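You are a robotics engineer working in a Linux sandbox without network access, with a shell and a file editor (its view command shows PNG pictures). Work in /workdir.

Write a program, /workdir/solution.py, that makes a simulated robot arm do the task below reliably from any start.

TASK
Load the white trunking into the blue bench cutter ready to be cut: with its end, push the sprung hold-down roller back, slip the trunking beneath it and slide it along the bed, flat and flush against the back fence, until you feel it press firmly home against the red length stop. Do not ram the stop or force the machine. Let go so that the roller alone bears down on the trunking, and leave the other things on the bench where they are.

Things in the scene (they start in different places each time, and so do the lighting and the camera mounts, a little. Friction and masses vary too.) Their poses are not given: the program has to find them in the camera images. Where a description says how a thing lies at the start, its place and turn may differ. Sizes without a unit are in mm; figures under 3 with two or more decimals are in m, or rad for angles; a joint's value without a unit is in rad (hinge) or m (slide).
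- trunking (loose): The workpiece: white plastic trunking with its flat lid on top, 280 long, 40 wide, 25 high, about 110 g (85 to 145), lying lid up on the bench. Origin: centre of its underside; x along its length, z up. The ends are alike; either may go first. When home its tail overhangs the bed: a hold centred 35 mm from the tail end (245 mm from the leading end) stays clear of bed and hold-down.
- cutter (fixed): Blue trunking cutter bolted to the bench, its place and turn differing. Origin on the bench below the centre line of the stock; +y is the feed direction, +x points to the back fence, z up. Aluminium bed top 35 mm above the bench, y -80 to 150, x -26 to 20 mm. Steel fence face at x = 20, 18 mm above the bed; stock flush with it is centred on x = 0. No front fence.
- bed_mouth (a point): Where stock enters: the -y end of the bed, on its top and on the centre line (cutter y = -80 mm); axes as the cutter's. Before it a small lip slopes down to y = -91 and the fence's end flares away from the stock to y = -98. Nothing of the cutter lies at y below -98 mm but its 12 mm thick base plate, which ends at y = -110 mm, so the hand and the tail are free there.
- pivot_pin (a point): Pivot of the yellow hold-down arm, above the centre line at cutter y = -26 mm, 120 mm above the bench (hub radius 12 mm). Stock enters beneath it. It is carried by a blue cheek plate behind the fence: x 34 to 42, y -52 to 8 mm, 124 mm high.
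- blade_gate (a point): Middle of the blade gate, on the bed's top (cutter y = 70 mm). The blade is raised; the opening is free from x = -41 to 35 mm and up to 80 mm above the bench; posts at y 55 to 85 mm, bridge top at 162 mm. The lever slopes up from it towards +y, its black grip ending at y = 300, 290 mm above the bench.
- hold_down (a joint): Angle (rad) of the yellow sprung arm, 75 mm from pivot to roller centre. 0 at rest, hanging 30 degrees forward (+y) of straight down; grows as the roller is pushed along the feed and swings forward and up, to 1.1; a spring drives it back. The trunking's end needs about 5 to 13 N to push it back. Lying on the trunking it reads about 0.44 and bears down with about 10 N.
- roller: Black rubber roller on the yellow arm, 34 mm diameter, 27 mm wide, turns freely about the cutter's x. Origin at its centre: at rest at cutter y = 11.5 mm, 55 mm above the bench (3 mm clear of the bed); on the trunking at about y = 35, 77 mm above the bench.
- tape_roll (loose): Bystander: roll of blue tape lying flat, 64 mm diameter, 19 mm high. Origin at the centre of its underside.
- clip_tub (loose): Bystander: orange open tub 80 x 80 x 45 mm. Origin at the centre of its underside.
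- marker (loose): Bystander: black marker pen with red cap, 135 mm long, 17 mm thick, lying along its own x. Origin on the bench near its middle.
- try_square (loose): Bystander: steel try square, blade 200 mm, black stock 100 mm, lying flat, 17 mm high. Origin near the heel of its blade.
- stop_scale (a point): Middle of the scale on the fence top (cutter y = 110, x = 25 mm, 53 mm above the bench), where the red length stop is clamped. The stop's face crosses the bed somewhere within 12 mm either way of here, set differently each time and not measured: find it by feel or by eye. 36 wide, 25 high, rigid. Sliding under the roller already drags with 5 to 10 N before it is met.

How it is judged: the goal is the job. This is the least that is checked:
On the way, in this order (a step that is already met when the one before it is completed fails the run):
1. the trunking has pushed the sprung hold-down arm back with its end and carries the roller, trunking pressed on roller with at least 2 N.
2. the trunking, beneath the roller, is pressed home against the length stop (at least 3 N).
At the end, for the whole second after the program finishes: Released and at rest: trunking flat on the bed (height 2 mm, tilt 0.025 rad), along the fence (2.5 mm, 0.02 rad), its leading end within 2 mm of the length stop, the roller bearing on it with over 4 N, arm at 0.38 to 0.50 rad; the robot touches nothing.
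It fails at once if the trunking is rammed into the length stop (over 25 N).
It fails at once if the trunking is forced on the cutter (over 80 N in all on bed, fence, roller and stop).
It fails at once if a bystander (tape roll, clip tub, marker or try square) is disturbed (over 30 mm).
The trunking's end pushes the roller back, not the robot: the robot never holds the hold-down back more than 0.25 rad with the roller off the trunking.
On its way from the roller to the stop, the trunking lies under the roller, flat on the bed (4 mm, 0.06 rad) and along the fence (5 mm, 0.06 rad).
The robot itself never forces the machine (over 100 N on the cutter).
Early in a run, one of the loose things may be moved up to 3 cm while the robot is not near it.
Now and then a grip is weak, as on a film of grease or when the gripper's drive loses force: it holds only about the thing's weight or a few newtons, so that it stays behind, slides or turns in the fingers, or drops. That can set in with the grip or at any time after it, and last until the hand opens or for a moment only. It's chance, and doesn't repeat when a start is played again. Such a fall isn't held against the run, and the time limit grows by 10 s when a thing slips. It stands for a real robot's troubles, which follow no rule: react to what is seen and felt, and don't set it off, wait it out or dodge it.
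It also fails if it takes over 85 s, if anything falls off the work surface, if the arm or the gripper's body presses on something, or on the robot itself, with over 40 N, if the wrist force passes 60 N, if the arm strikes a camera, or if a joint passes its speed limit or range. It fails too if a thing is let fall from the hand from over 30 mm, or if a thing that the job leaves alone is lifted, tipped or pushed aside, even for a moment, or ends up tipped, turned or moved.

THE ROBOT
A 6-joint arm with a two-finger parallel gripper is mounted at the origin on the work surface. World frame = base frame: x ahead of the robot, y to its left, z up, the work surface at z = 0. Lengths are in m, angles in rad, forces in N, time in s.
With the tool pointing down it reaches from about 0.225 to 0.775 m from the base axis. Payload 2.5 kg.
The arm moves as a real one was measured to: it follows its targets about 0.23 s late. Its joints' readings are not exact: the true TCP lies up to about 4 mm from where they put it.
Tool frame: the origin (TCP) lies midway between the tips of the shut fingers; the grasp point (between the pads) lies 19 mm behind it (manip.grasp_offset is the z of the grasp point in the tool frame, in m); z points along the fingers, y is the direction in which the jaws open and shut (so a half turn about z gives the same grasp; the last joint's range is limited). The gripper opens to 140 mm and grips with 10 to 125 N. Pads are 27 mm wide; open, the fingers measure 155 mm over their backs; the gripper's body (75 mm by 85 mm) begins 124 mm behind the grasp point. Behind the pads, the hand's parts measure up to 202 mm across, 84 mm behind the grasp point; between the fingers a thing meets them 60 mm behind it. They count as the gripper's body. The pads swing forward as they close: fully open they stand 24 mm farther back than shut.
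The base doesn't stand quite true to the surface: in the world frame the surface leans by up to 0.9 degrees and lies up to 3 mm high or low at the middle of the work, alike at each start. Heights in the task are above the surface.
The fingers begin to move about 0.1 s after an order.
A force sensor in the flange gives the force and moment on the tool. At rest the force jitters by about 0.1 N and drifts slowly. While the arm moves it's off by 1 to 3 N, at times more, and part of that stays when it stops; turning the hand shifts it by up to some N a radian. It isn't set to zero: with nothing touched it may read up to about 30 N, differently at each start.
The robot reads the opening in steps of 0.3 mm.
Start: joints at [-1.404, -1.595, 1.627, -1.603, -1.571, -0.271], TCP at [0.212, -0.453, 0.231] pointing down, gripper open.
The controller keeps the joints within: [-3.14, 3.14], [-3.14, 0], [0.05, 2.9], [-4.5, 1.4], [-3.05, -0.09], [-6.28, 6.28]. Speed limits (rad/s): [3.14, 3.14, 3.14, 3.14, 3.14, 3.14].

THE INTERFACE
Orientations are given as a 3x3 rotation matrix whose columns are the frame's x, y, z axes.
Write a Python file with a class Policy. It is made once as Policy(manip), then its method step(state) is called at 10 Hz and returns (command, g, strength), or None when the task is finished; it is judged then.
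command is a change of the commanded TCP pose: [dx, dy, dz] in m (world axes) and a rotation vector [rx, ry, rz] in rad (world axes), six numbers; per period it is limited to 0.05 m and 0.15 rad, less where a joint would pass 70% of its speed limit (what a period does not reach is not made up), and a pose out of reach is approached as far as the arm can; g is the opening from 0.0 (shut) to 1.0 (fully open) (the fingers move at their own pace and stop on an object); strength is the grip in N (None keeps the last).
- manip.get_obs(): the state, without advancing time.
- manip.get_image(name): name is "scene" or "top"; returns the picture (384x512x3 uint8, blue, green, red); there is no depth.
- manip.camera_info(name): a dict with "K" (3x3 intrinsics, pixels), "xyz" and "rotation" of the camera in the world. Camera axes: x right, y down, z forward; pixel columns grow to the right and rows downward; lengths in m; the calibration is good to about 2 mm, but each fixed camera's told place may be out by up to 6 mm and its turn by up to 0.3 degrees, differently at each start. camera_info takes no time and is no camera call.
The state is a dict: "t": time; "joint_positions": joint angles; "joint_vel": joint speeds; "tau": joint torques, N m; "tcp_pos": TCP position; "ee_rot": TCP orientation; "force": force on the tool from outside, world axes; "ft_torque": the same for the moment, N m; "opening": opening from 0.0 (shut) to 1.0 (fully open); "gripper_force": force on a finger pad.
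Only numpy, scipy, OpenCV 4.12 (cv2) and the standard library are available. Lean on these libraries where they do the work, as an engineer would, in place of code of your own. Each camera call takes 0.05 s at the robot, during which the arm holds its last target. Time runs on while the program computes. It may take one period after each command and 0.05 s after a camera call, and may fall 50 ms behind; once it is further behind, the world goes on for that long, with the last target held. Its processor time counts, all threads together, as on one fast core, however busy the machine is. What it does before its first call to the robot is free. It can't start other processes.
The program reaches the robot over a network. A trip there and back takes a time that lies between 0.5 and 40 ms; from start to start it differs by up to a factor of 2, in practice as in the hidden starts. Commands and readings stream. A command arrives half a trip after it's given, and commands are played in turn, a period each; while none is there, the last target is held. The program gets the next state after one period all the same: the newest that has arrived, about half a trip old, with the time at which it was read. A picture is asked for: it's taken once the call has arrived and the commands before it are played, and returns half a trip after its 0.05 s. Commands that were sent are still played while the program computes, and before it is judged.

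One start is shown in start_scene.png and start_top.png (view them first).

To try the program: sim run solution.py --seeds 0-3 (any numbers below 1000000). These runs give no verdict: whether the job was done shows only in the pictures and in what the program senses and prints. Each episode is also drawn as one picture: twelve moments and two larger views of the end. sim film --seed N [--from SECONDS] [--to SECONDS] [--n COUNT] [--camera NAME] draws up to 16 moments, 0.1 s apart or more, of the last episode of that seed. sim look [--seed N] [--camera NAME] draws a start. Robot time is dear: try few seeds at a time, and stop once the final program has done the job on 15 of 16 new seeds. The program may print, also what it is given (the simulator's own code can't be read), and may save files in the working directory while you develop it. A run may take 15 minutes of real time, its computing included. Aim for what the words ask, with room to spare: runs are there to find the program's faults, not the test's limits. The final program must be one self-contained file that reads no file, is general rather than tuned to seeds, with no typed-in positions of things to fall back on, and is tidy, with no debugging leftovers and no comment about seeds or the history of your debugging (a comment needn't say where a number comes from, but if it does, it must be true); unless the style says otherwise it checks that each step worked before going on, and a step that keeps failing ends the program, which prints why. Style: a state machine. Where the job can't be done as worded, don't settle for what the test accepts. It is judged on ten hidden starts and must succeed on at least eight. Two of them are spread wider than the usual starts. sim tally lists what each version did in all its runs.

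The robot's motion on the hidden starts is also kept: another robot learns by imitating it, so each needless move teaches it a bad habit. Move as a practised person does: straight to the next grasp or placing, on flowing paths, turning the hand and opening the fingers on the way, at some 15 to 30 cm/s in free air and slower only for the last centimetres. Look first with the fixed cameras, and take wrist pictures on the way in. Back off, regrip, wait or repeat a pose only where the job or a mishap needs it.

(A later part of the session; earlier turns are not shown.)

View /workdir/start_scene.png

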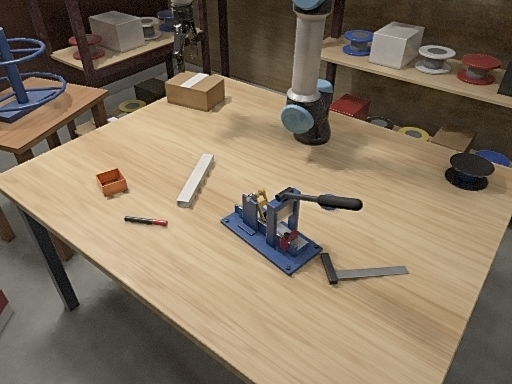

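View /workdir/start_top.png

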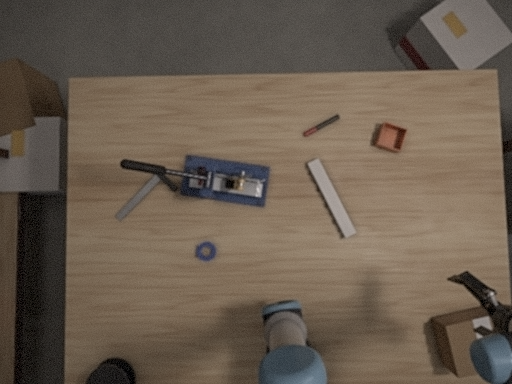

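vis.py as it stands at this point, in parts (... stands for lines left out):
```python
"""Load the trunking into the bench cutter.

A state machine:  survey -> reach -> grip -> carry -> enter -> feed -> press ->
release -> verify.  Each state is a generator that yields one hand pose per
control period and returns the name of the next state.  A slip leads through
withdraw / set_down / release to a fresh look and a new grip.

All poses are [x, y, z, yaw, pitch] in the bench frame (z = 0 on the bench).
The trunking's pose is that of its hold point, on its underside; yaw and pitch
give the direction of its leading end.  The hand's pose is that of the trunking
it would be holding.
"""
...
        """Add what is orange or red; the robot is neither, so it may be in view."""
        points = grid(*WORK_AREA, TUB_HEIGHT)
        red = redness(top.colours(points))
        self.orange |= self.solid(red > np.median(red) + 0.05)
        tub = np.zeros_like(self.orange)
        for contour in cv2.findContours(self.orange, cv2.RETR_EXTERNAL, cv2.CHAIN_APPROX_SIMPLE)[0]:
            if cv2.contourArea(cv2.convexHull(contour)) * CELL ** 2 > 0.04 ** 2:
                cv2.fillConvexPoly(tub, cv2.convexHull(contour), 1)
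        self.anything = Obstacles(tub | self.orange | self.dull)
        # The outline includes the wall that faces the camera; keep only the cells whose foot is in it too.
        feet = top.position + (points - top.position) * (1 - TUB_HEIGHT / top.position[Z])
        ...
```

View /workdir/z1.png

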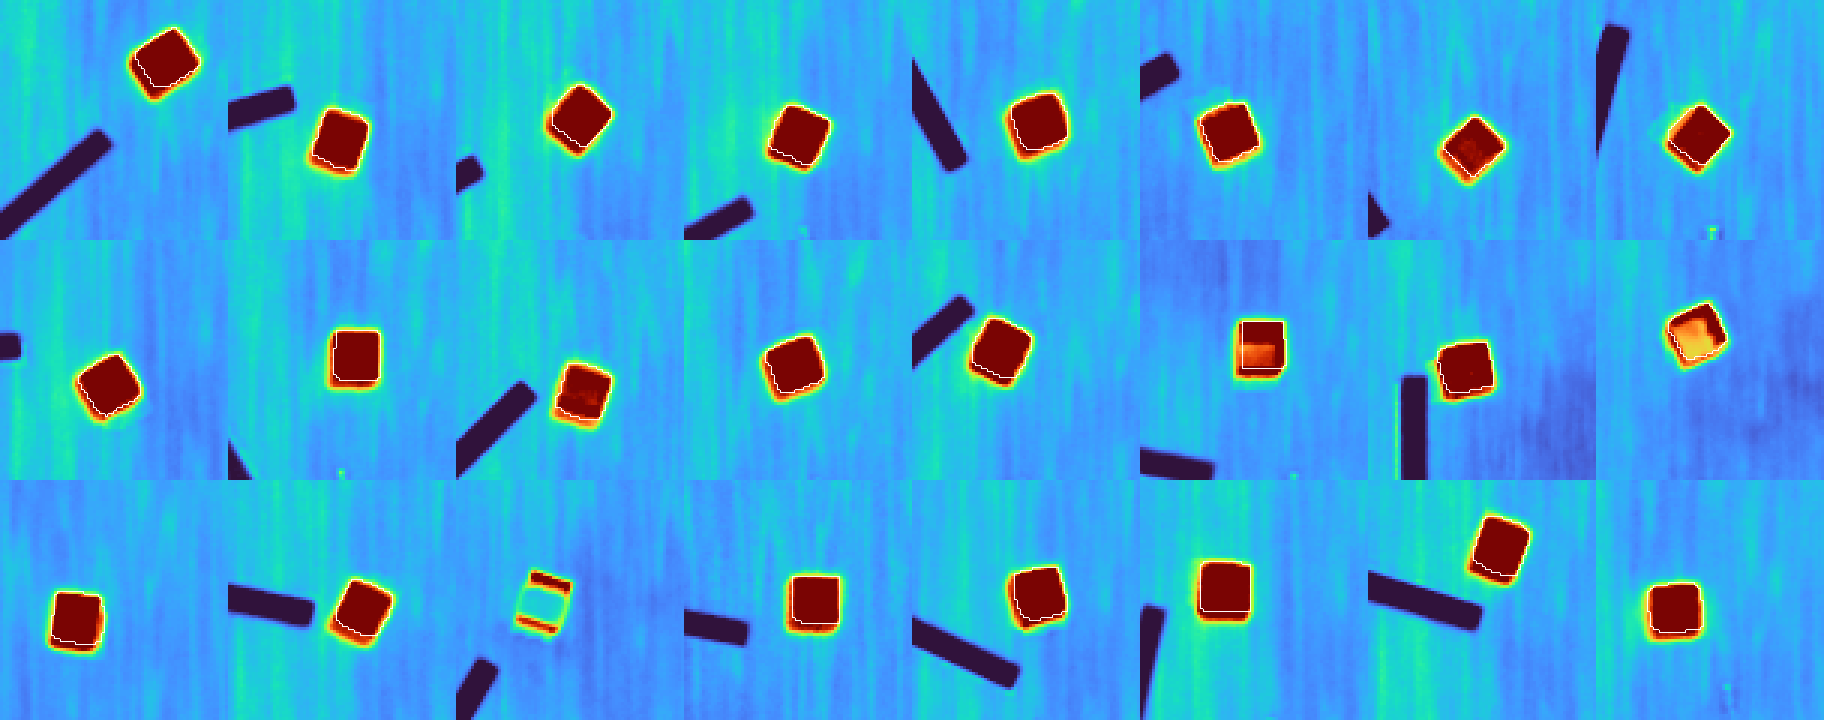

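```bash
cd /workdir; python3 - <<'E'
def rep(s,a,b):
    assert s.count(a)==1,(s.count(a),a); return s.replace(a,b)
s=open('vis.py').read()
a=s.index("        for contour in cv2.findContours"); b=s.index("        self.anything =")
s=s[:a]+'''        # Under glare only the tub's walls show their colour, so take neighbouring patches together.
        count, groups = cv2.connectedComponents(cv2.dilate(self.orange, np.ones((13, 13), np.uint8)))
        for group in range(1, count):
            hull = cv2.convexHull(cv2.findNonZero(self.orange * (groups == group)))
            if cv2.contourArea(hull) * CELL ** 2 > 0.04 ** 2:
                cv2.fillConvexPoly(tub, hull, 1)
'''+s[b:]
s=rep(s,"np.median(red) + 0.05","np.median(red) + 0.042")
a=s.index('A state machine'); b=s.index('All poses')
s=s[:a]+'''A state machine:

    survey -> reach -> grip -> carry -> line_up -> enter -> feed -> press -> release -> verify

Each state yields one hand pose per control period and returns the next state.
A slip leads through withdraw, set_down and let_go to locate, and so to a new reach.

'''+s[b:]
open('vis.py','w').write(s)
s=open('ctl.py').read()
s=s[:s.index('\n    def debug')]
s=rep(s,"        self.debug(hand, pose, scene)\n","")
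s=rep(s,'''        print("verify", roller_up, nose_y, self.cutter.stop_y)\n''',"")
s=rep(s,'''        yield from blend(self.target, [(aside, 0.0, 0.7), (down, delay, 0.7)])
        yield from self.settle()
''','''        if np.linalg.norm(aside + down) > 0.002:
            yield from blend(self.target, [(aside, 0.0, 0.7), (down, delay, 0.7)])
        yield from self.settle()
''')
s=rep(s,'''        if self.loads()[0] < self.home_force():
            return self.feed
''','''        push, support, fence, _ = self.loads()
        if push < self.home_force():
            return self.feed
        self.say(f"home at y = {1000 * self.bed.nose_y(self.hand()):.0f} mm (seen at {1000 * self.cutter.stop_y:.0f}): "
                 f"push {push:.1f} N, drag {self.drag:.1f} N, fence {fence:.1f} N, bed {support:.1f} N")
''')
s=rep(s,'''        if self.cutter.stop_y - NOSE + self.cutter.to_local(hand[:3])[Y] - self.cutter.to_local(pose[:3])[Y] > HAND_LIMIT_Y:''','''        hand_ahead = (hand - pose)[:3] @ self.cutter.rot[:, Y]
        if self.cutter.stop_y - NOSE + hand_ahead > HAND_LIMIT_Y:''')
open('ctl.py','w').write(s)
E
python3 t6.py; cat vis.py ctl.py > solution.py; awk 'length>120' solution.py; python3 -m pyflakes solution.py; cat solution.py | head -420
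```

```bash
cd /workdir; cat vis.py ctl.py | tail -n +421
```

View /workdir/z1.png

```text
"""Load the trunking into the bench cutter.

A state machine:

    survey -> reach -> grip -> carry -> line_up -> enter -> feed -> press -> release -> verify

Each state yields one hand pose per control period and returns the next state.
A slip leads through withdraw, set_down and let_go to locate, and so to a new reach.

All poses are [x, y, z, yaw, pitch] in the bench frame (z = 0 on the bench).
The trunking's pose is that of its hold point, on its underside; yaw and pitch
give the direction of its leading end.  The hand's pose is that of the trunking
it would be holding.
"""
import inspect
from collections import Counter

import cv2
import numpy as np
from scipy.ndimage import binary_opening, map_coordinates
from scipy.optimize import least_squares
from scipy.spatial.transform import Rotation

cv2.setNumThreads(1)

# Robot and bench. The bench plane was calibrated by touching it with the fingertips.
PERIOD = 0.1
FULL_OPENING, FINGER_THICKNESS = 0.140, 0.008
BENCH_ORIGIN = np.array([0.0, 0.0, 0.0041])
BENCH_ROT = Rotation.from_rotvec([-0.0076, 0.0050, 0.0]).as_matrix()
SENSOR_LEVER = 0.358            # force sensor to fingertips
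REACH_RANGE = (0.24, 0.77)

# Trunking, and where it is held.
LENGTH, WIDTH, HEIGHT = 0.280, 0.040, 0.025
TAIL = 0.029                    # hold point to tail end
NOSE = LENGTH - TAIL            # hold point to leading end
TIP_HEIGHT = 0.004              # TCP above the trunking's underside

# Cutter, in its own frame. The plate's outline was measured in the pictures.
PLATE_CENTRE = np.array([0.011, 0.035, 0.0])
PLATE_WIDTH, PLATE_LENGTH, PLATE_HEIGHT = 0.139, 0.289, 0.012
BED_Z = 0.035
MOUTH_Y = -0.080
STOP_RANGE = (0.098, 0.122)
STOP_HALF_THICKNESS = 0.004

TUB_HEIGHT = 0.045              # the one bystander that stands higher than the bed

X, Y, Z, YAW, PITCH = range(5)


class Failure(Exception):
    """The job cannot go on."""


def wrap(angle, period=2 * np.pi):
    return (angle + period / 2) % period - period / 2


def difference(goal, start):
    change = goal - start
    change[YAW] = wrap(change[YAW])
    return change


def axes(pose):
    """Columns: along the trunking, to its left, up from its lid."""
    cy, sy, cp, sp = np.cos(pose[YAW]), np.sin(pose[YAW]), np.cos(pose[PITCH]), np.sin(pose[PITCH])
    return np.array([[cy * cp, -sy, -cy * sp], [sy * cp, cy, -sy * sp], [sp, 0.0, cp]])


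def shifted(pose, along=0.0, left=0.0, up=0.0):
    return np.r_[pose[:3] + axes(pose) @ [along, left, up], pose[3:]]


def middle(pose):
    return shifted(pose, LENGTH / 2 - TAIL)[:3]


def tail_up(pose, angle):
    """The pose tilted about its leading end."""
    return shifted(shifted(pose, NOSE) - [0, 0, 0, 0, angle], -NOSE)


def levelled(pose):
    return tail_up(pose, pose[PITCH])


def end_for_end(pose):
    """The same trunking with its other end leading."""
    return np.r_[shifted(pose, NOSE - TAIL)[:3], pose[YAW] + np.pi, -pose[PITCH]]


class Frame:
    """A frame on the bench, turned about the vertical."""

    def __init__(self, x=0.0, y=0.0, yaw=0.0):
        self.origin, self.yaw = np.array([x, y, 0.0]), yaw
        self.rot = axes([0, 0, 0, yaw, 0])

    def to_bench(self, points):
        return np.asarray(points) @ self.rot.T + self.origin

    def to_local(self, points):
        return (np.asarray(points) - self.origin) @ self.rot

    def pose_to_bench(self, pose):
        return np.r_[self.to_bench(pose[:3]), pose[YAW] + self.yaw, pose[PITCH]]

    def pose_to_local(self, pose):
        return np.r_[self.to_local(pose[:3]), wrap(pose[YAW] - self.yaw), pose[PITCH]]

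    def stock_pose(self, nose_y, x=0.0, z=BED_Z):
        """The pose of trunking that lies along this frame's y with its leading end at `nose_y`."""
        return self.pose_to_bench(np.array([x, nose_y - NOSE, z, np.pi / 2, 0.0]))

    def nose_y(self, pose):
        return self.to_local(shifted(pose, NOSE)[:3])[Y]


# ---------------------------------------------------------------- vision

def grid(xs, ys, z):
    gx, gy = np.meshgrid(xs, ys)
    return np.stack([gx, gy, np.full_like(gx, z)], -1)


def warmth(bgr):
    """Positive on wood, about zero on white and grey, negative on blue."""
    return (bgr[..., 2] - bgr[..., 0]) / (bgr.sum(-1) + 30)


def redness(bgr):
    return (bgr[..., 2] - bgr[..., 1]) / (bgr.sum(-1) + 30)


class View:
    """A picture with its camera. `offset` is how far this camera sees things displaced."""

    def __init__(self, image, info, offset=0.0):
        self.image = cv2.GaussianBlur(image.astype(np.float32), (0, 0), 0.7)
        self.K = info["K"]
        self.position = (info["xyz"] - BENCH_ORIGIN) @ BENCH_ROT - offset
        self.rot = BENCH_ROT.T @ info["rotation"]
        blue, green, red = cv2.split(self.image)
        self.warmth = (red - blue) / (blue + green + red + 30)
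        self.whiteness = np.log(np.minimum(np.minimum(blue, green), red) + 10) - 3 * self.warmth.clip(0)
        self.blueness = (blue - red) / 100
        self.wood = np.median(warmth(self.colours(grid(WORK_AREA[0][::6], WORK_AREA[1][::6], 0.0))))

    def project(self, points):
        rays = (points - self.position) @ self.rot
        return rays[..., :2] / rays[..., 2:] * np.diag(self.K)[:2] + self.K[:2, 2]

    def colours(self, points):
        """The colours seen at a 2-D grid of bench points."""
        return cv2.remap(self.image, self.project(points).astype(np.float32), None, cv2.INTER_LINEAR)

    def sample(self, feature, pixels):
        return map_coordinates(getattr(self, feature), [pixels[..., 1], pixels[..., 0]], order=1)

    def not_wood(self, pixels):
        return self.sample("warmth", pixels) < self.wood - 0.035


class Outline:
    """Points round the top face of a box, with their outward normals and the side (0 to 3) they are on."""

    def __init__(self, x_range, y_range, height, feature, spacing=0.01):
        self.height, self.feature = height, feature
        points, normals, sides = [], [], []
        for axis, (across, along) in enumerate([(x_range, y_range), (y_range, x_range)]):
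            run = np.linspace(along[0] + 0.008, along[1] - 0.008, max(6, int(np.ptp(along) / spacing)))
            for k, edge in enumerate(across):
                side = np.full((len(run), 3), height)
                side[:, axis], side[:, 1 - axis] = edge, run
                points.append(side)
                normals.append(np.tile(np.eye(3)[axis] * (2 * k - 1), (len(run), 1)))
                sides.append(np.full(len(run), 2 * axis + k))
        self.points, self.normals, self.sides = map(np.concatenate, (points, normals, sides))

    def placed(self, pose):
        return self.points @ axes(pose).T + pose[:3]

    def in_view(self, view, pose):
        """The points' pixels and their outward unit normals in the picture."""
        points, rot = self.placed(pose), axes(pose)
        pixels = view.project(points)
        tangents = view.project(points + 1e-3 * np.cross(self.normals, [0, 0, 1]) @ rot.T) - pixels
        normals = tangents[:, ::-1] * [1, -1]
        return pixels, normals / np.linalg.norm(normals, axis=1, keepdims=True)

    def contrast(self, view, pose):
        """How well each point sits on an edge with more of the feature inside: -1 to 1."""
        pixels, normals = self.in_view(view, pose)
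        step = view.sample(self.feature, pixels - 1.5 * normals) - view.sample(self.feature, pixels + 1.5 * normals)
        return np.clip(step / 0.15, -1, 1) * view.not_wood(pixels - 2 * normals)

    def find_edges(self, view, pose, reach):
        """For each point: the strongest edge within `reach` pixels, its normal, whether there is one,
        and the width of the side wall there if it is too thin in the picture to tell from the top."""
        pixels, normals = self.in_view(view, pose)
        feet = view.project(self.placed(shifted(pose, up=-self.height)))
        wall = ((feet - pixels) * normals).sum(1)
        wall *= (wall > 0) & (wall < 4)
        steps = np.arange(-reach - 0.8, reach + 4.81, 0.1)
        profile = view.sample(self.feature, pixels[:, None] + normals[:, None] * steps[:, None])
        offsets = steps[8:-8]
        fall = (profile[:, :-16] - profile[:, 16:]) * (offsets < reach + wall[:, None])
        fall *= view.not_wood(pixels[:, None] + normals[:, None] * (offsets[:, None] - 2))
        offset = offsets[fall.argmax(1)]
        found = (np.abs(offset - wall / 2) < reach + wall / 2 - 0.15) & (fall.max(1) > 0.04)
        return pixels + normals * offset[:, None], normals, found, wall

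    def fit(self, view, guess, spread, hidden_side=None):
        """Fit the pose to the edges seen. `spread` is how far each of its numbers may be off (0: known).

        Returns the pose and, for each side, the share of it that the picture confirms.
        """
        free = np.flatnonzero(spread)
        scale = np.asarray(spread)[free]

        def pose_of(params):
            pose = np.array(guess, float)
            pose[free] += params * scale
            return pose

        def outside(params):
            return ((edges - view.project(self.placed(pose_of(params)))) * normals).sum(1)

        def misses(params, offset_weight):
            # Blur and walls shift a whole side alike, so its offset counts for less than its direction.
            out = outside(params)
            offset = side_mean @ out
            return (out - offset + offset_weight * (offset - np.clip(offset, 0, wall))) * found

        params = np.zeros(len(free))
        for reach in (3.0, 2.4, 2.0):
            edges, normals, found, wall = self.find_edges(view, pose_of(params), reach)
            found &= self.sides != hidden_side
            out = outside(params)
            same_side = (self.sides[:, None] == self.sides) * found
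            agreement = (same_side * np.exp(-(out[:, None] - out) ** 2 / 2)).sum(1)
            side_mean = same_side * agreement ** 2
            side_mean /= np.maximum(side_mean.sum(1, keepdims=True), 1e-9)
            params = least_squares(lambda p: np.r_[misses(p, 0.35), 0.1 * p], params,
                                   loss="cauchy", f_scale=0.4, max_nfev=12, xtol=1e-3, ftol=1e-3).x
        hits = found & (np.abs(misses(params, 1.0)) < 1.2)
        return pose_of(params), np.array([hits[self.sides == side].mean() for side in range(4)])


LID = Outline((-TAIL, NOSE), (-WIDTH / 2, WIDTH / 2), HEIGHT, "whiteness")
PLATE = Outline((-PLATE_WIDTH / 2, PLATE_WIDTH / 2), (-PLATE_LENGTH / 2, PLATE_LENGTH / 2), PLATE_HEIGHT, "blueness")
TAIL_END, NOSE_END = 0, 1       # the lid's short sides

ON_THE_LEVEL = [0.02, 0.02, 0, 0.1, 0]      # spread of a fit at known height and pitch
END_BLUR = 0.002                # how much too far forward the held trunking's end is seen

CELL = 0.005
WORK_AREA = (np.arange(0.12, 0.90, CELL), np.arange(-0.68, 0.62, CELL))


def best_rectangle(likeness, area, size, yaws):
    """Where a rectangle stands out best from its surroundings in a likeness map of `area`.

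    Returns its score, centre and yaw.
    """
    likeness = likeness.astype(np.float32)
    nx, ny = (2 * int(s / CELL / 2) + 1 for s in size)
    side = int(np.hypot(*likeness.shape))
    centre = (np.array(likeness.shape[::-1]) - 1) / 2
    best = (-np.inf, None, None)
    for yaw in yaws:
        rot = Frame(yaw=yaw).rot[:2, :2]
        to_map = np.c_[rot, centre - rot @ [side / 2, side / 2]]
        turned = cv2.warpAffine(likeness, to_map, (side, side), flags=cv2.INTER_LINEAR | cv2.WARP_INVERSE_MAP)
        flanks, ends = cv2.blur(turned, (nx, 3)), cv2.blur(turned, (3, ny))
        flank = np.maximum(np.roll(flanks, ny // 2 + 3, 0), np.roll(flanks, -(ny // 2 + 3), 0))
        end = np.roll(ends, nx // 2 + 2, 1) + np.roll(ends, -(nx // 2 + 2), 1)
        _, score, _, cell = cv2.minMaxLoc(cv2.blur(turned, (nx, ny)) - flank - 0.1 * end)
        if score > best[0]:
            best = (score, [area[0][0], area[1][0]] + CELL * to_map @ [*cell, 1], yaw)
    return best


class Cutter(Frame):
    """The cutter and its length stop, as the top camera sees them."""

    def __init__(self, top):
        warm = warmth(top.colours(grid(*WORK_AREA, PLATE_HEIGHT)))
        likeness = np.clip((top.wood - warm - 0.05) / 0.15, 0, 1)
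        _, centre, yaw = best_rectangle(likeness, WORK_AREA, (PLATE_WIDTH, PLATE_LENGTH),
                                        np.radians(np.arange(-90, 90, 5)))
        plate, seen = PLATE.fit(top, np.r_[centre, 0.0, yaw, 0.0], ON_THE_LEVEL)
        if seen.min() < 0.3:
            raise Failure("the cutter's base plate is not to be seen")
        frames = [Frame(*(plate[:3] - Frame(yaw=yaw).to_bench(PLATE_CENTRE))[:2], yaw)
                  for yaw in (plate[YAW], plate[YAW] + np.pi)]
        frame = max(frames, key=lambda f: self.hub_yellowness(top, f))
        super().__init__(*frame.origin[:2], frame.yaw)
        self.stop_y = self.find_stop(top)

    @staticmethod
    def hub_yellowness(top, frame):
        patch = grid(np.linspace(-0.015, 0.015, 9), np.linspace(-0.035, -0.005, 9), 0.11)
        bgr = top.colours(frame.to_bench(patch))
        return (bgr[..., 1] - bgr[..., 0]).mean()

    def find_stop(self, top):
        """The y of the stop's face; the nearest it could be if it is not plain to see."""
        ys = np.arange(0.088, 0.142, 0.001)
        red = redness(top.colours(self.to_bench(grid(np.linspace(-0.016, 0.012, 12), ys, 0.058))))
        profile = np.sort(red, axis=1)[:, -5:].mean(1)
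        profile -= np.percentile(profile, 20)
        if profile.max() < 0.02:
            return STOP_RANGE[0]
        weights = np.clip(profile - profile.max() / 2, 0, None)
        return np.clip(np.average(ys, weights=weights) - STOP_HALF_THICKNESS, *STOP_RANGE)

    def roller_is_up(self, top):
        """Whether the black roller is nearer its place on the trunking than its place at rest."""
        def brightness(y, z):
            patch = grid(np.linspace(-0.007, 0.007, 5), np.linspace(y - 0.004, y + 0.004, 5), z)
            return top.colours(self.to_bench(patch)).mean()
        return brightness(0.042, 0.085) < brightness(0.010, 0.07)

    def distance(self, points):
        """How far points are from the base plate, seen from above (negative over it)."""
        local = np.abs(self.to_local(points) - PLATE_CENTRE)[..., :2]
        return (local - [PLATE_WIDTH / 2, PLATE_LENGTH / 2]).max(-1)

    def resting(self, pose):
        """Loose trunking at this place, leaning on the plate or the bed where it reaches over them."""
        pose = np.r_[pose[:2], 0.0, pose[YAW], 0.0]
        if self.distance(shifted(pose, -TAIL)[:3]) < self.distance(shifted(pose, NOSE)[:3]):
            pose = end_for_end(pose)
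        run = np.linspace(0.02, LENGTH, 53)
        points = pose[:3] + np.outer(run - TAIL, axes(pose)[:, 0])
        x, y, _ = self.to_local(points).T
        floor = np.where((np.abs(x) < 0.045) & (y > MOUTH_Y) & (y < 0.15), BED_Z,
                         np.where(self.distance(points) < 0, PLATE_HEIGHT, 0.0))
        slope = (floor / run).max()
        pose[Z], pose[PITCH] = slope * TAIL, np.arctan(slope)
        return pose


def fit_lid(view, guess):
    """The trunking's pose near a guess, or None unless both flanks and an end of its lid are seen."""
    pose, seen = LID.fit(view, guess, ON_THE_LEVEL)
    return pose if seen[:2].max() >= 0.5 and seen[2:].min() >= 0.3 else None


def find_loose_trunking(top, cutter, near=None):
    """The trunking's pose in the top view, or None. `near` narrows the search to around a pose."""
    area, yaws = WORK_AREA, np.radians(np.arange(-90, 90, 4))
    if near is not None:
        area = [c + np.arange(-0.21, 0.21, CELL) for c in middle(near)[:2]]
        yaws = near[YAW] + np.radians(np.arange(-24, 25, 4))
    darkest_lid = 0.8 * np.median(top.colours(grid(*area, HEIGHT))[..., 0])

    def likeness(points):
        """1 on white, 0 on wood, and a half where the robot or the cutter could be hiding the trunking."""
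        bgr = top.colours(points)
        paler = top.wood - warmth(bgr)
        hidden = (paler > 0.16) | (bgr[..., 0] < darkest_lid)
        return np.where(cutter.distance(points) < 0.005, 0.5, np.clip(paler / 0.07, 0, np.where(hidden, 0.5, 1)))

    def centre_line(pose, alongs):
        return likeness(grid(alongs, np.linspace(-0.008, 0.008, 3), HEIGHT) @ axes(pose).T + pose[:3]).mean(0)

    score, centre, yaw = best_rectangle(likeness(grid(*area, HEIGHT)), area, (LENGTH, WIDTH), yaws)
    if score < 0.25:
        return None
    pose = shifted(np.r_[centre, 0.0, yaw, 0.0], TAIL - LENGTH / 2)
    slides = np.arange(-0.1, 0.1, 0.002)
    cover = np.array([centre_line(pose, slide + np.linspace(-TAIL, NOSE, 71)).mean() for slide in slides])
    pose = fit_lid(top, cutter.resting(shifted(pose, slides[cover.argmax()])))
    # Only an end with bare bench beyond it tells where the trunking lies along its length.
    if pose is None or centre_line(pose, np.array([-TAIL - 0.011, NOSE + 0.011])).min() > 0.4:
        return None
    return cutter.resting(pose)


def check_lean(scene, cutter, pose):
    """An end near an edge of the cutter may be on it or just short of it; the scene view tells which."""
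    options = [cutter.resting(shifted(pose, along)) for along in (-0.01, 0.0, 0.01)]
    return best_match(scene, [np.r_[pose[:2], option[Z], pose[YAW], option[PITCH]] for option in options])


def best_match(view, poses):
    """Of the poses, the one at which the lid's outline has the most contrast."""
    return max(poses, key=lambda pose: LID.contrast(view, pose).mean())


def find_in_scene(scene, guess, play):
    """The trunking's pose in the scene view, up to `play` from a guess on the bench, or None."""
    shifts = np.arange(-play, play + 1e-6, 0.006)
    pose = best_match(scene, [guess + [dx, dy, 0, 0, 0] for dx in shifts for dy in shifts])
    return fit_lid(scene, pose)


def find_in_hand(top, hand):
    """The held trunking's pose in the top view, or None if it is not about where the hand should have it."""
    pose = best_match(top, [shifted(hand + [0, 0, 0, turn, 0], left=left)
                            for turn in np.arange(-0.075, 0.076, 0.025) for left in np.arange(-0.012, 0.013, 0.004)])
    slides = [shifted(pose, along) for along in np.arange(-0.03, 0.022, 0.003)]
    ends = np.array([LID.contrast(top, slide)[LID.sides == NOSE_END].mean() for slide in slides])
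    pose, seen = LID.fit(top, np.mean(np.array(slides)[ends > ends.max() - 0.1], axis=0), ON_THE_LEVEL, TAIL_END)
    return shifted(pose, -END_BLUR) if seen[NOSE_END] >= 0.5 and seen[2:].min() >= 0.3 else None


def droop(scene, hand):
    """The angle by which the trunking hangs down from the hand."""
    poses = [hand + [0, 0, dz, 0, -angle] for angle in np.arange(-0.08, 0.3, 0.02) for dz in (-0.004, 0, 0.004)]
    pose, _ = LID.fit(scene, best_match(scene, poses), [0, 0, 0.005, 0, 0.05], TAIL_END)
    return hand[PITCH] - pose[PITCH]


def find_on_bed(view, cutter):
```

```text
    """The y of the leading end of trunking on the bed, told from its overhanging tail, or None."""
    end = LID.sides == TAIL_END
    flanks = (LID.sides > NOSE_END) & (LID.points[:, X] < 0.04 - TAIL)

    def score(place):
        contrast = LID.contrast(view, cutter.stock_pose(*place))
        return contrast[end].mean() + contrast[flanks].mean()

    scores = {(y, x): score((y, x)) for y in np.arange(0.0, 0.136, 0.002) for x in (-0.004, 0.0, 0.004)}
    best = max(scores.values())
    return np.median([y for (y, _), s in scores.items() if s > best - 0.1]) if best > 1.2 else None


class Obstacles:
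    """Distances, seen from above, to the cells of the work area that a mask marks."""

    def __init__(self, mask):
        self.distances = CELL * cv2.distanceTransform(np.uint8(mask == 0), cv2.DIST_L2, 5).clip(0, 200)

    def gap(self, points):
        cells = (np.asarray(points)[..., :2] - [WORK_AREA[0][0], WORK_AREA[1][0]]) / CELL
        return map_coordinates(self.distances, [cells[..., Y], cells[..., X]], order=1, mode="nearest")


class Clutter:
    """The bystanders: `anything` must be kept from the fingers, the `tub` also from the carried trunking."""

    def __init__(self, top, cutter, trunking):
        points = grid(*WORK_AREA, HEIGHT)
        local = (points - middle(trunking)) @ axes(trunking)
        beside = (np.abs(local[..., :2]) > [LENGTH / 2 + 0.015, WIDTH / 2 + 0.015]).any(-1)
        odd = warmth(top.colours(points)) < top.wood - 0.055
        self.dull = self.solid(odd & beside & (cutter.distance(points) > 0.02))
        self.orange = np.zeros_like(self.dull)
        self.update(top)

    @staticmethod
    def solid(mask):
        return np.uint8(binary_opening(mask, np.ones((2, 2))))

    def update(self, top):
        """Add what is orange or red; the robot is neither, so it may be in view."""
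        points = grid(*WORK_AREA, TUB_HEIGHT)
        red = redness(top.colours(points))
        self.orange |= self.solid(red > np.median(red) + 0.042)
        tub = np.zeros_like(self.orange)
        # Under glare only the tub's walls show their colour, so take neighbouring patches together.
        count, groups = cv2.connectedComponents(cv2.dilate(self.orange, np.ones((13, 13), np.uint8)))
        for group in range(1, count):
            hull = cv2.convexHull(cv2.findNonZero(self.orange * (groups == group)))
            if cv2.contourArea(hull) * CELL ** 2 > 0.04 ** 2:
                cv2.fillConvexPoly(tub, hull, 1)
        self.anything = Obstacles(tub | self.orange | self.dull)
        # The outline includes the wall that faces the camera; keep only the cells whose foot is in it too.
        feet = top.position + (points - top.position) * (1 - TUB_HEIGHT / top.position[Z])
        self.tub = Obstacles(tub & (Obstacles(tub).gap(feet) < CELL / 2))


# ---------------------------------------------------------------- motion

SPEED, TURN_RATE = 0.20, 0.9    # means over a move in free air
CLEAR_HEIGHT = 0.055            # fingertips and trunking pass over the bystanders at this height


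def ease(u):
    u = np.clip(u, 0.0, 1.0)
    return u * u * (3 - 2 * u)


def blend(start, legs):
    """One pose per period along overlapping legs, each (change of pose, start time, duration)."""
    end = max(begin + duration for _, begin, duration in legs)
    times = np.arange(1, np.ceil(end / PERIOD - 1e-6) + 1) * PERIOD
    return start + sum(np.outer(ease((times - begin) / duration), change) for change, begin, duration in legs)


def rise(height):
    return np.array([0.0, 0.0, height, 0.0, 0.0])


def level_part(change):
    return change * [1, 1, 0, 1, 0]


def travel_time(change):
    return max(np.linalg.norm(change[:3]) / SPEED, abs(change[YAW]) / TURN_RATE, 0.5)


def straddles(hand, stock):
    """Whether the open fingers stand on either side of the trunking."""
    along, left, _ = (hand - stock)[:3] @ axes(stock)
    return abs(left) < 0.01 and -TAIL < along < NOSE and abs(difference(stock, hand)[YAW]) < 0.15


def reach_path(start, goal):
    """Sweep over and down to a grip, keeping above the bystanders until the hand is over it."""
    change = difference(goal, start)
    if straddles(start, goal) and start[Z] < goal[Z] + CLEAR_HEIGHT:
        return blend(start, [(change, 0.0, max(travel_time(change), -change[Z] / 0.07))])
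    lift = max(goal[Z] + CLEAR_HEIGHT + 0.01 - start[Z], 0.0)
    delay, drop = min(lift / 0.1, 0.4), lift - change[Z]
    us = np.linspace(0, 1, 50)
    share = np.interp(1 - CLEAR_HEIGHT / drop, ease(us), us)    # of the descent, down to the clear height
    across = max(travel_time(level_part(change)), share * drop / 0.15)
    down = max(drop / 0.15, 0.8, min(across / share, 1.5 * across) if share > 0.5 else 0.0)
    return blend(start, [(rise(lift), 0.0, 0.5), (change - rise(change[Z]), delay, across),
                         (rise(-drop), delay + across - share * down, down)])


def footprint(poses, opening=WIDTH):
    """Points round the trunking and the fingers, seen from above, for each pose; and how far along they lie."""
    along = np.r_[np.repeat(np.linspace(-TAIL, NOSE, 21), 3), -0.014, -0.014, 0.014, 0.014]
    left = np.r_[np.tile([-WIDTH / 2, 0.0, WIDTH / 2], 21), np.tile([-1, 1], 2) * (opening / 2 + FINGER_THICKNESS)]
    poses = np.atleast_2d(poses)
    cos, sin = np.cos(poses[:, [YAW]]), np.sin(poses[:, [YAW]])
    offsets = np.stack([cos * along - sin * left, sin * along + cos * left, 0 * cos * along], -1)
    return poses[:, None, :3] + offsets, along


def carry_path(start, goal, cutter, tub):
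    """Lift and swing to `goal`, bowing away from the cutter and rising over the tub as far as needed.

    Returns the path and whether it passes over the tub.
    """
    change = difference(goal, start)
    for bow in np.arange(0.0, 0.3, 0.02):
        back = np.r_[-bow * cutter.rot[:, Y], 0.0, 0.0]
        time = max(travel_time(change), (np.linalg.norm(change[:2]) + 1.5 * bow) / SPEED)
        legs = [(level_part(change), 0.35, time), (back, 0.35, time / 2), (-back, 0.35 + time / 2, time / 2)]
        points, _ = footprint(blend(start, legs))
        distances = cutter.distance(points).min(1)
        if distances.min() > min(distances[0], 0.02) - 0.003:
            break
    over_tub = np.flatnonzero(tub.gap(points).min(1) < 0.015)
    legs.append((change - level_part(change), 0.0, 0.6))
    if len(over_tub):
        legs += [(rise(0.025), 0.0, 0.6), (rise(-0.025), max(over_tub[-1] * PERIOD, 0.6), 0.5)]
    return blend(start, legs), len(over_tub) > 0


class Lane:
    """The way in: level, or tail up for as long as the tail has the tub beneath it."""

    def __init__(self, cutter, tub):
        self.ys = np.arange(ENTRY_Y, 0.0121, 0.004)
        points, along = footprint([cutter.stock_pose(y, x) for y in self.ys for x in (-ENTRY_GAP, 0.0)])
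        needed = (tub.gap(points) < 0.009) * (TUB_HEIGHT + 0.007 - BED_Z) / np.maximum(NOSE - along, 0.11)
        needed = np.maximum.accumulate(needed.reshape(len(self.ys), -1).max(1)[::-1])[::-1]
        # Level out gradually, and before the roller rides up.
        self.tilts = np.minimum(needed, 0.016 * np.arange(len(needed))[::-1])
        for k in range(1, len(needed)):
            self.tilts[k] = max(self.tilts[k], self.tilts[k - 1] - 0.016)

    def tilt(self, nose_y):
        return np.interp(nose_y, self.ys, self.tilts)


# ---------------------------------------------------------------- the job

CLOSING_FORCE, GRIP_FORCE = 35.0, 70.0
OPENINGS = (0.076, 0.064)       # on the way in: as a rule, and where room is short
ENTRY_Y = -0.140                # the leading end at the end of the carry
ENTRY_GAP = 0.004               # clearance from fence and bed on the way in
ROLLER_MET_Y = -0.0055          # the leading end as it meets the roller ...
ROLLER_UP_Y = 0.035             # ... and as the roller tops it
HAND_LIMIT_Y = -0.119           # any farther and the pads would meet the fence
FEED_SPEED, CREEP_SPEED = 0.045, 0.0045
FENCE_FORCE, BED_FORCE = 1.5, 0.5
MAX_VISITS = 7                  # to any one state


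class Policy:
    def __init__(self, manip):
        self.manip = manip
        self.state = None
        self.flip = 1.0             # +1: the tool's x points to the leading end; -1: to the tail
        self.target = None          # commanded hand pose
        self.sent = None            # the same as TCP position and rotation in the world
        self.skew = 0.0             # how far the trunking is turned in the fingers
        self.opening, self.strength = FULL_OPENING, CLOSING_FORCE
        self.offsets = {"top": np.zeros(3), "scene": np.zeros(3)}
        self.second_opinion = np.zeros(3)       # the scene camera's correction to the top one
        self.park = None            # where the hand started, out of the cameras' way
        self.cutter = None          # the cutter as the top camera sees it
        self.bed = None             # the cutter's frame as the hand must take it
        self.clutter = None
        self.lane = None
        self.stock = None           # the trunking as the top camera last saw it lying
        self.on_bed = False         # whether it then lay under the roller
        self.seated = None          # the hand's last pose along bed and fence, in the bed's frame
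        self.zero = None            # the wrench with nothing touched
        self.drag = 9.0             # the force that slides it under the roller: a guess until felt
        self.visits = Counter()
        self.machine = self.run()

    def step(self, state):
        self.state = state
        if self.sent is None:
            self.sent = state["tcp_pos"], state["ee_rot"]
            self.target = self.park = self.hand()
        pose = next(self.machine, None)
        if pose is None:
            return None
        self.target = np.array(pose)
        position = BENCH_ROT @ shifted(pose, up=TIP_HEIGHT)[:3] + BENCH_ORIGIN
        rot = BENCH_ROT @ axes(pose - [0, 0, 0, self.skew, 0]) * [self.flip, -self.flip, -1]
        command = np.r_[position - self.sent[0], Rotation.from_matrix(rot @ self.sent[1].T).as_rotvec()]
        self.sent = position, rot
        return command, self.opening / FULL_OPENING, self.strength

    def run(self):
        """The state machine: each state returns the next."""
        current = self.survey
        try:
            while current is not None:
                self.visits[current] += 1
                if self.visits[current] > MAX_VISITS:
                    raise Failure(f"'{current.__name__}' was tried {MAX_VISITS} times and the job is no further")
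                self.say(current.__name__)
                result = current()
                current = (yield from result) if inspect.isgenerator(result) else result
        except Failure as failure:
            self.say(f"giving up: {failure}")

    def say(self, text):
        print(f"{self.state['t']:5.1f} s  {text}")

    # ---- senses

    def hand(self):
        """The measured hand pose."""
        rot = BENCH_ROT.T @ self.state["ee_rot"]
        along = self.flip * rot[:, 0]
        position = (self.state["tcp_pos"] - BENCH_ORIGIN) @ BENCH_ROT + TIP_HEIGHT * rot[:, 2]
        return np.r_[position, np.arctan2(along[Y], along[X]) + self.skew, np.arcsin(along[Z])]

    def wrench(self):
        """Force and moment at the sensor, in the cutter's axes, not zeroed."""
        rot = BENCH_ROT @ self.cutter.rot
        return np.r_[self.state["force"] @ rot, self.state["ft_torque"] @ rot]

    def loads(self):
        """What the hand feels: push along the feed, support from the bed, push on the fence, its moment.

        The push on the fence is read from the moment it makes at the sensor, which is the quieter signal.
        """
        wrench = self.wrench() - self.zero
        return -wrench[1], wrench[2], wrench[4] / SENSOR_LEVER, wrench[5]

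    def home_force(self):
        """The push at which the stop must be bearing."""
        return max(self.drag + 4.0, 10.5)

    def finger_gap(self):
        return self.state["opening"] * FULL_OPENING

    def holding(self):
        return abs(self.finger_gap() - WIDTH) < 0.008 and self.state["gripper_force"] > 0.75 * CLOSING_FORCE

    def look(self, camera):
        return View(self.manip.get_image(camera), self.manip.camera_info(camera), self.offsets[camera])

    # ---- shared pieces

    def settle(self, tolerance=0.002):
        """Let the arm catch up. If it cannot, part of a command was cut off: send that again."""
        for waited in range(20):
            if np.linalg.norm((self.hand() - self.target)[:3]) < tolerance:
                return
            if waited == 10:
                self.sent = self.state["tcp_pos"], self.state["ee_rot"]
            yield self.target
        raise Failure("the arm does not get where it is sent")

    def set_skew(self, skew):
        """Take note of how the trunking lies in the fingers, without moving the hand."""
        self.target[YAW] += skew - self.skew
        self.skew = skew

    def open_fingers(self):
        self.opening, self.strength = max(self.opening, OPENINGS[1]), CLOSING_FORCE
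        self.set_skew(0.0)
        for _ in range(15):
            yield self.target
            if self.finger_gap() > WIDTH + 0.008:
                return
        raise Failure("the fingers do not open")

    def in_lane(self, pose):
        """The hand pose for a level pose in the bed's frame."""
        return self.bed.pose_to_bench(tail_up(pose, self.lane.tilt(pose[Y] + NOSE)))

    def on_level(self, pose):
        """The level pose in the bed's frame for a hand pose."""
        return levelled(self.bed.pose_to_local(pose))

    def entry_pose(self):
        return self.in_lane(Frame().stock_pose(ENTRY_Y, -ENTRY_GAP, BED_Z + ENTRY_GAP))

    def choose_grip(self, pose):
        """Take the end and opening that give the shortest carry with room for the fingers."""
        def cost(choice):
            grip, opening = choice
            fingers = [shifted(grip, along, side * (opening + FINGER_THICKNESS) / 2)[:3]
                       for along in (-0.013, 0.0, 0.013) for side in (-1, 1)]
            path, over_tub = carry_path(grip, self.entry_pose(), self.cutter, self.clutter.tub)
            room = min(self.clutter.anything.gap(fingers).min(), self.cutter.distance(fingers).min())
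            radii = np.linalg.norm(path[:, :2], axis=1)
            out_of_reach = max(REACH_RANGE[0] - radii.min(), radii.max() - REACH_RANGE[1], 0.0)
            changes_end = self.stock is not None and abs(difference(grip, self.stock)[YAW]) > np.pi / 2
            return (len(path) * PERIOD + 0.7 * over_tub + 0.5 * (opening < OPENINGS[0]) + 1.5 * changes_end
                    + 600 * max(0.015 - room, 0.0) + 200 * out_of_reach)

        self.lane = Lane(self.cutter, self.clutter.tub)
        ends = [pose] if pose[PITCH] > 0 else [pose, end_for_end(pose)]
        self.stock, self.opening = min(((end, o) for end in ends for o in OPENINGS), key=cost)
        self.on_bed = False

    def grip_pose(self):
        """Where to take hold."""
        if self.on_bed:
            pose = self.seated.copy()
            pose[Y] = self.cutter.pose_to_local(self.stock)[Y]
            return self.bed.pose_to_bench(pose)
        return self.stock + np.r_[self.second_opinion, 0.0, 0.0]

    def comply(self, pose):
        """Adjust a pose in the bed's frame so that the trunking bears lightly on the bed and the fence."""
        _, support, fence, moment = self.loads()
        pose[Z] += np.clip(3e-5 * (support - BED_FORCE), -2e-4, 2e-4)
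        span = pose[Y] + NOSE - MOUTH_Y
        if span < ROLLER_UP_Y - MOUTH_Y:
            pose[X] += np.clip(5e-5 * (FENCE_FORCE - fence), -3e-4, 3e-4)
        else:
            # Far enough in to tell the leading end's share from that at the mouth, and so to square it up.
            at_nose = (moment - fence * (NOSE - span)) / span
            nose_step = np.clip(4e-5 * (FENCE_FORCE - at_nose), -2e-4, 2e-4)
            mouth_step = np.clip(2e-5 * (FENCE_FORCE - (fence - at_nose)), -1e-4, 1e-4)
            turn = (mouth_step - nose_step) / span
            pose[YAW] += turn
            pose[X] += nose_step + turn * NOSE
        self.seated = pose.copy()

    # ---- states: the job

    def survey(self):
        top, scene = self.look("top"), self.look("scene")
        self.cutter = self.bed = Cutter(top)
        pose = find_loose_trunking(top, self.cutter)
        if pose is None:
            raise Failure("the trunking is not to be seen")
        other = find_in_scene(scene, pose, 0.018)
        if other is not None:
            self.offsets["scene"] = offset = middle(other) - middle(pose)
            # The scene camera is as good as the top one only across its line of sight.
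            across = np.cross(middle(pose) - scene.position, [0, 0, 1])
            self.second_opinion = 0.4 * across * (offset @ across) / (across @ across)
        self.clutter = Clutter(top, self.cutter, pose)
        self.choose_grip(pose)
        return self.reach

    def reach(self):
        goal = self.grip_pose()
        if abs(difference(goal, self.target)[YAW]) > np.pi / 2:
            self.flip = -self.flip
            self.target = self.target * [1, 1, 1, 1, -1] + [0, 0, 0, np.pi, 0]
        must_look = self.visits[self.reach] == 1
        for pose in reach_path(self.target, goal):
            yield pose
            if must_look and pose[Z] < 0.045:
                must_look = False
                top = self.look("top")
                seen = find_loose_trunking(top, self.cutter, self.stock)
                if seen is None:
                    seen = find_in_scene(self.look("scene"), self.stock, 0.036)
                if seen is None:
                    return self.stand_clear
                before = self.stock
                self.clutter.update(top)
                self.choose_grip(seen)
                moved = difference(self.stock, before)
                if np.linalg.norm(moved[:2]) > 0.004 or abs(moved[YAW]) > 0.04:
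                    return self.reach
        yield from self.settle(0.003)
        return self.grip

    def grip(self):
        self.zero = self.wrench()
        open_to, self.opening = self.opening, 0.0
        for _ in range(8):
            yield self.target
            if self.holding():
                self.strength = GRIP_FORCE
                return self.feed if self.on_bed else self.carry
        self.say("no firm hold")
        self.opening = open_to
        return self.let_go

    def carry(self):
        path, _ = carry_path(self.target, self.entry_pose(), self.cutter, self.clutter.tub)
        lift_checked = False
        for pose in path:
            yield pose
            hand = self.hand()
            slipped = not self.holding()
            if not lift_checked and hand[Z] > 0.028 + NOSE * abs(hand[PITCH]) / 2:
                lift_checked = True
                slipped = slipped or droop(self.look("scene"), hand) > 0.085
            if slipped:
                self.say("the trunking slipped in the carry")
                return self.withdraw if self.cutter.distance(footprint(hand)[0]).min() < 0 else self.set_down
        return self.line_up

    def line_up(self):
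        """Drift on while the swing dies out, then see how the held trunking lies to the cutter."""
        for _ in range(5):
            yield self.in_lane(self.on_level(self.target) + [0, 0.0025, 0, 0, 0])
        hand = self.hand()
        self.zero = self.wrench()
        top, scene = self.look("top"), self.look("scene")
        pose = find_in_hand(top, hand)
        if pose is None or not self.holding() or abs(droop(scene, pose)) > 0.035:
            self.say("the trunking does not sit true in the hand")
            return self.set_down
        hand_ahead = (hand - pose)[:3] @ self.cutter.rot[:, Y]
        if self.cutter.stop_y - NOSE + hand_ahead > HAND_LIMIT_Y:
            self.say("the hold is too far from the tail")
            return self.set_down
        self.set_skew(difference(pose, hand)[YAW])
        self.bed = Frame(*(self.cutter.origin + (hand - pose)[:3])[:2], self.cutter.yaw)
        return self.enter

    def enter(self):
        """Run the leading end in over the lip, lay it on the bed and bring it to the fence."""
        pose, aim = self.on_level(self.target), self.on_level(self.entry_pose())
        hover, on_fence = ENTRY_GAP, False
        while not (on_fence and pose[Y] + NOSE > ROLLER_MET_Y - 0.01):
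            push, support, fence, _ = self.loads()
            here = self.on_level(self.hand())
            if not self.holding() or push > 14 or abs(support) > 12 or pose[X] > 0.009:
                self.say("the trunking did not find its way onto the bed")
                return self.withdraw
            if here[Y] + NOSE < MOUTH_Y - 0.015:
                pose[[X, YAW]] += 0.5 * (aim - pose)[[X, YAW]]
            elif on_fence:
                self.comply(pose)
            elif fence > 0.7:
                on_fence, pose[X] = True, min(pose[X], here[X] + 0.0005)
            else:
                pose[X] += 0.0005
            if pose[Y] + NOSE > MOUTH_Y and hover > 0.001:
                hover -= 0.0006
                pose[Z] -= 0.0006
            room = np.inf if on_fence else ROLLER_MET_Y - 0.006 - pose[Y] - NOSE
            pose[Y] += min(FEED_SPEED * PERIOD, 0.25 * room)
            yield self.in_lane(pose)
        return self.feed

    def feed(self):
        """Push the roller back and slide on beneath it, slowing to a creep short of the stop."""
        pose = self.on_level(self.target)
        start_y = pose[Y] + NOSE
        stop_y, doubt = self.cutter.stop_y, 0.010
        idle, pushes, slack = self.loads()[0], [], 0
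        roller_met = roller_up = start_y > ROLLER_MET_Y + 0.015
        while pose[Y] < HAND_LIMIT_Y and self.cutter.to_local(self.target[:3])[Y] < HAND_LIMIT_Y + 0.006:
            push, nose_y = self.loads()[0], self.bed.nose_y(self.hand())
            if not roller_met and push > idle + 3.0:
                # The roller's place is known, so meeting it tells how far off the cameras were.
                error = nose_y - 0.6 * FEED_SPEED * PERIOD - ROLLER_MET_Y
                roller_met, stop_y, doubt = True, stop_y + 0.8 * np.clip(error, -0.008, 0.006), 0.005
            under_roller = nose_y > ROLLER_UP_Y + 0.008
            if under_roller and not roller_up:
                roller_up = self.cutter.roller_is_up(self.look("top"))
                if not roller_up:
                    self.say("the roller has not ridden up")
                    return self.withdraw
            if nose_y > stop_y - 0.012 and push > self.home_force():
                return self.press
            if push > (self.drag + 9.0 if under_roller else 28.0):
                return self.jammed
            loaded = nose_y > max(ROLLER_MET_Y + 0.01, start_y + 0.003)
            sliding = loaded and push < (0.5 * self.drag if len(pushes) > 6 else 2.5)
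            slack = slack + 1 if sliding or not self.holding() else 0
            if slack >= 4:
                break
            if loaded and under_roller and not slack:
                pushes.append(push)
                if len(pushes) > 6:
                    self.drag = np.median(pushes[-15:-3])
            self.comply(pose)
            pose[Y] += np.clip(0.3 * (stop_y - doubt - pose[Y] - NOSE), CREEP_SPEED * PERIOD, FEED_SPEED * PERIOD)
            yield self.in_lane(pose)
        self.say("the trunking slid in the fingers")
        return self.let_go if self.cutter.roller_is_up(self.look("top")) else self.withdraw

    def press(self):
        """Take back most of the arm's lag and stay a moment; a stop that is really met keeps the force up."""
        pose = shifted(self.target, -0.0005)
        for _ in range(3):
            yield pose
        push, support, fence, _ = self.loads()
        if push < self.home_force():
            return self.feed
        self.say(f"home at y = {1000 * self.bed.nose_y(self.hand()):.0f} mm (seen at {1000 * self.cutter.stop_y:.0f}): "
                 f"push {push:.1f} N, drag {self.drag:.1f} N, fence {fence:.1f} N, bed {support:.1f} N")
        return self.release

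    def release(self):
        yield from self.open_fingers()
        yield from blend(self.target, [(rise(0.09), 0.0, 0.7)])
        yield from self.settle(0.01)
        return self.verify

    def verify(self):
        roller_up = self.cutter.roller_is_up(self.look("top"))
        nose_y = find_on_bed(self.look("scene"), self.cutter)
        if not roller_up or (nose_y is not None and nose_y < self.cutter.stop_y - 0.012):
            self.say("the trunking is not home")
            return self.locate
        self.say("the trunking is loaded")
        return None

    # ---- states: mishaps

    def jammed(self):
        self.say("the trunking is held up short of the stop")
        yield from blend(self.target, [(difference(shifted(self.hand(), -0.002), self.target), 0.0, 0.1)])
        return self.let_go if self.cutter.roller_is_up(self.look("top")) else self.withdraw

    def withdraw(self):
        """Draw the trunking back out along the lane."""
        start = self.on_level(self.target)
        start[Y] = min(start[Y], self.on_level(self.hand())[Y] - 0.002)
        change = difference(self.on_level(self.entry_pose()), start)
        for pose in blend(start, [(rise(change[Z]), 0.0, 0.3), (level_part(change), 0.0, 2 * travel_time(change))]):
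            yield self.in_lane(pose)
        return self.set_down

    def set_down(self):
        """Lower the hand over a free bit of bench, but not so far as to meet trunking that has dropped out."""
        if self.finger_gap() < WIDTH / 2:
            return self.let_go

        def cost(move):
            points, _ = footprint(self.target + move, OPENINGS[0])
            room = min(self.clutter.anything.gap(points).min(), self.cutter.distance(points).min() - 0.02)
            return np.linalg.norm(move) + 20 * max(0.012 - room, 0.0)

        aside = min((level_part(shifted(self.target, along, left) - self.target)
                     for along in (0.0, -0.02) for left in np.linspace(-0.12, 0.12, 25)), key=cost)
        delay = 0.7 if self.clutter.tub.gap(footprint(self.target)[0]).min() < 0.015 else 0.0
        down = rise(min(HEIGHT + 0.002 - TIP_HEIGHT - self.target[Z], 0.0)) - [0, 0, 0, 0, self.target[PITCH]]
        if np.linalg.norm(aside + down) > 0.002:
            yield from blend(self.target, [(aside, 0.0, 0.7), (down, delay, 0.7)])
        yield from self.settle()
        return self.let_go

    def let_go(self):
        yield from self.open_fingers()
        for _ in range(3):
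            yield self.target
        return self.locate

    def locate(self):
        """Find the trunking again, on the bench or under the roller."""
        top = self.look("top")
        if self.cutter.roller_is_up(top) and self.seated is not None:
            yield from self.move_aside(self.bed.stock_pose(ENTRY_Y, z=BED_Z + CLEAR_HEIGHT))
            nose_y = find_on_bed(self.look("top"), self.cutter)
            if nose_y is not None:
                self.stock, self.on_bed, self.opening = self.cutter.stock_pose(nose_y), True, OPENINGS[0]
                return self.reach
        else:
            pose = find_loose_trunking(top, self.cutter)
            if pose is not None:
                self.choose_grip(check_lean(self.look("scene"), self.cutter, pose))
                return self.reach
        if np.linalg.norm((self.target - self.park)[:2]) < 0.01:
            raise Failure("the trunking is not to be seen")
        return self.stand_clear

    def stand_clear(self):
        yield from self.move_aside(np.r_[self.park[:3], self.target[YAW], 0.0])
        return self.locate

    def move_aside(self, goal):
        change = difference(goal, self.target)
        yield from blend(self.target, [(rise(change[Z]), 0.0, max(abs(change[Z]) / SPEED, 0.5)),
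                                       (change - rise(change[Z]), 0.4, travel_time(level_part(change)))])
        yield from self.settle(0.02)
```

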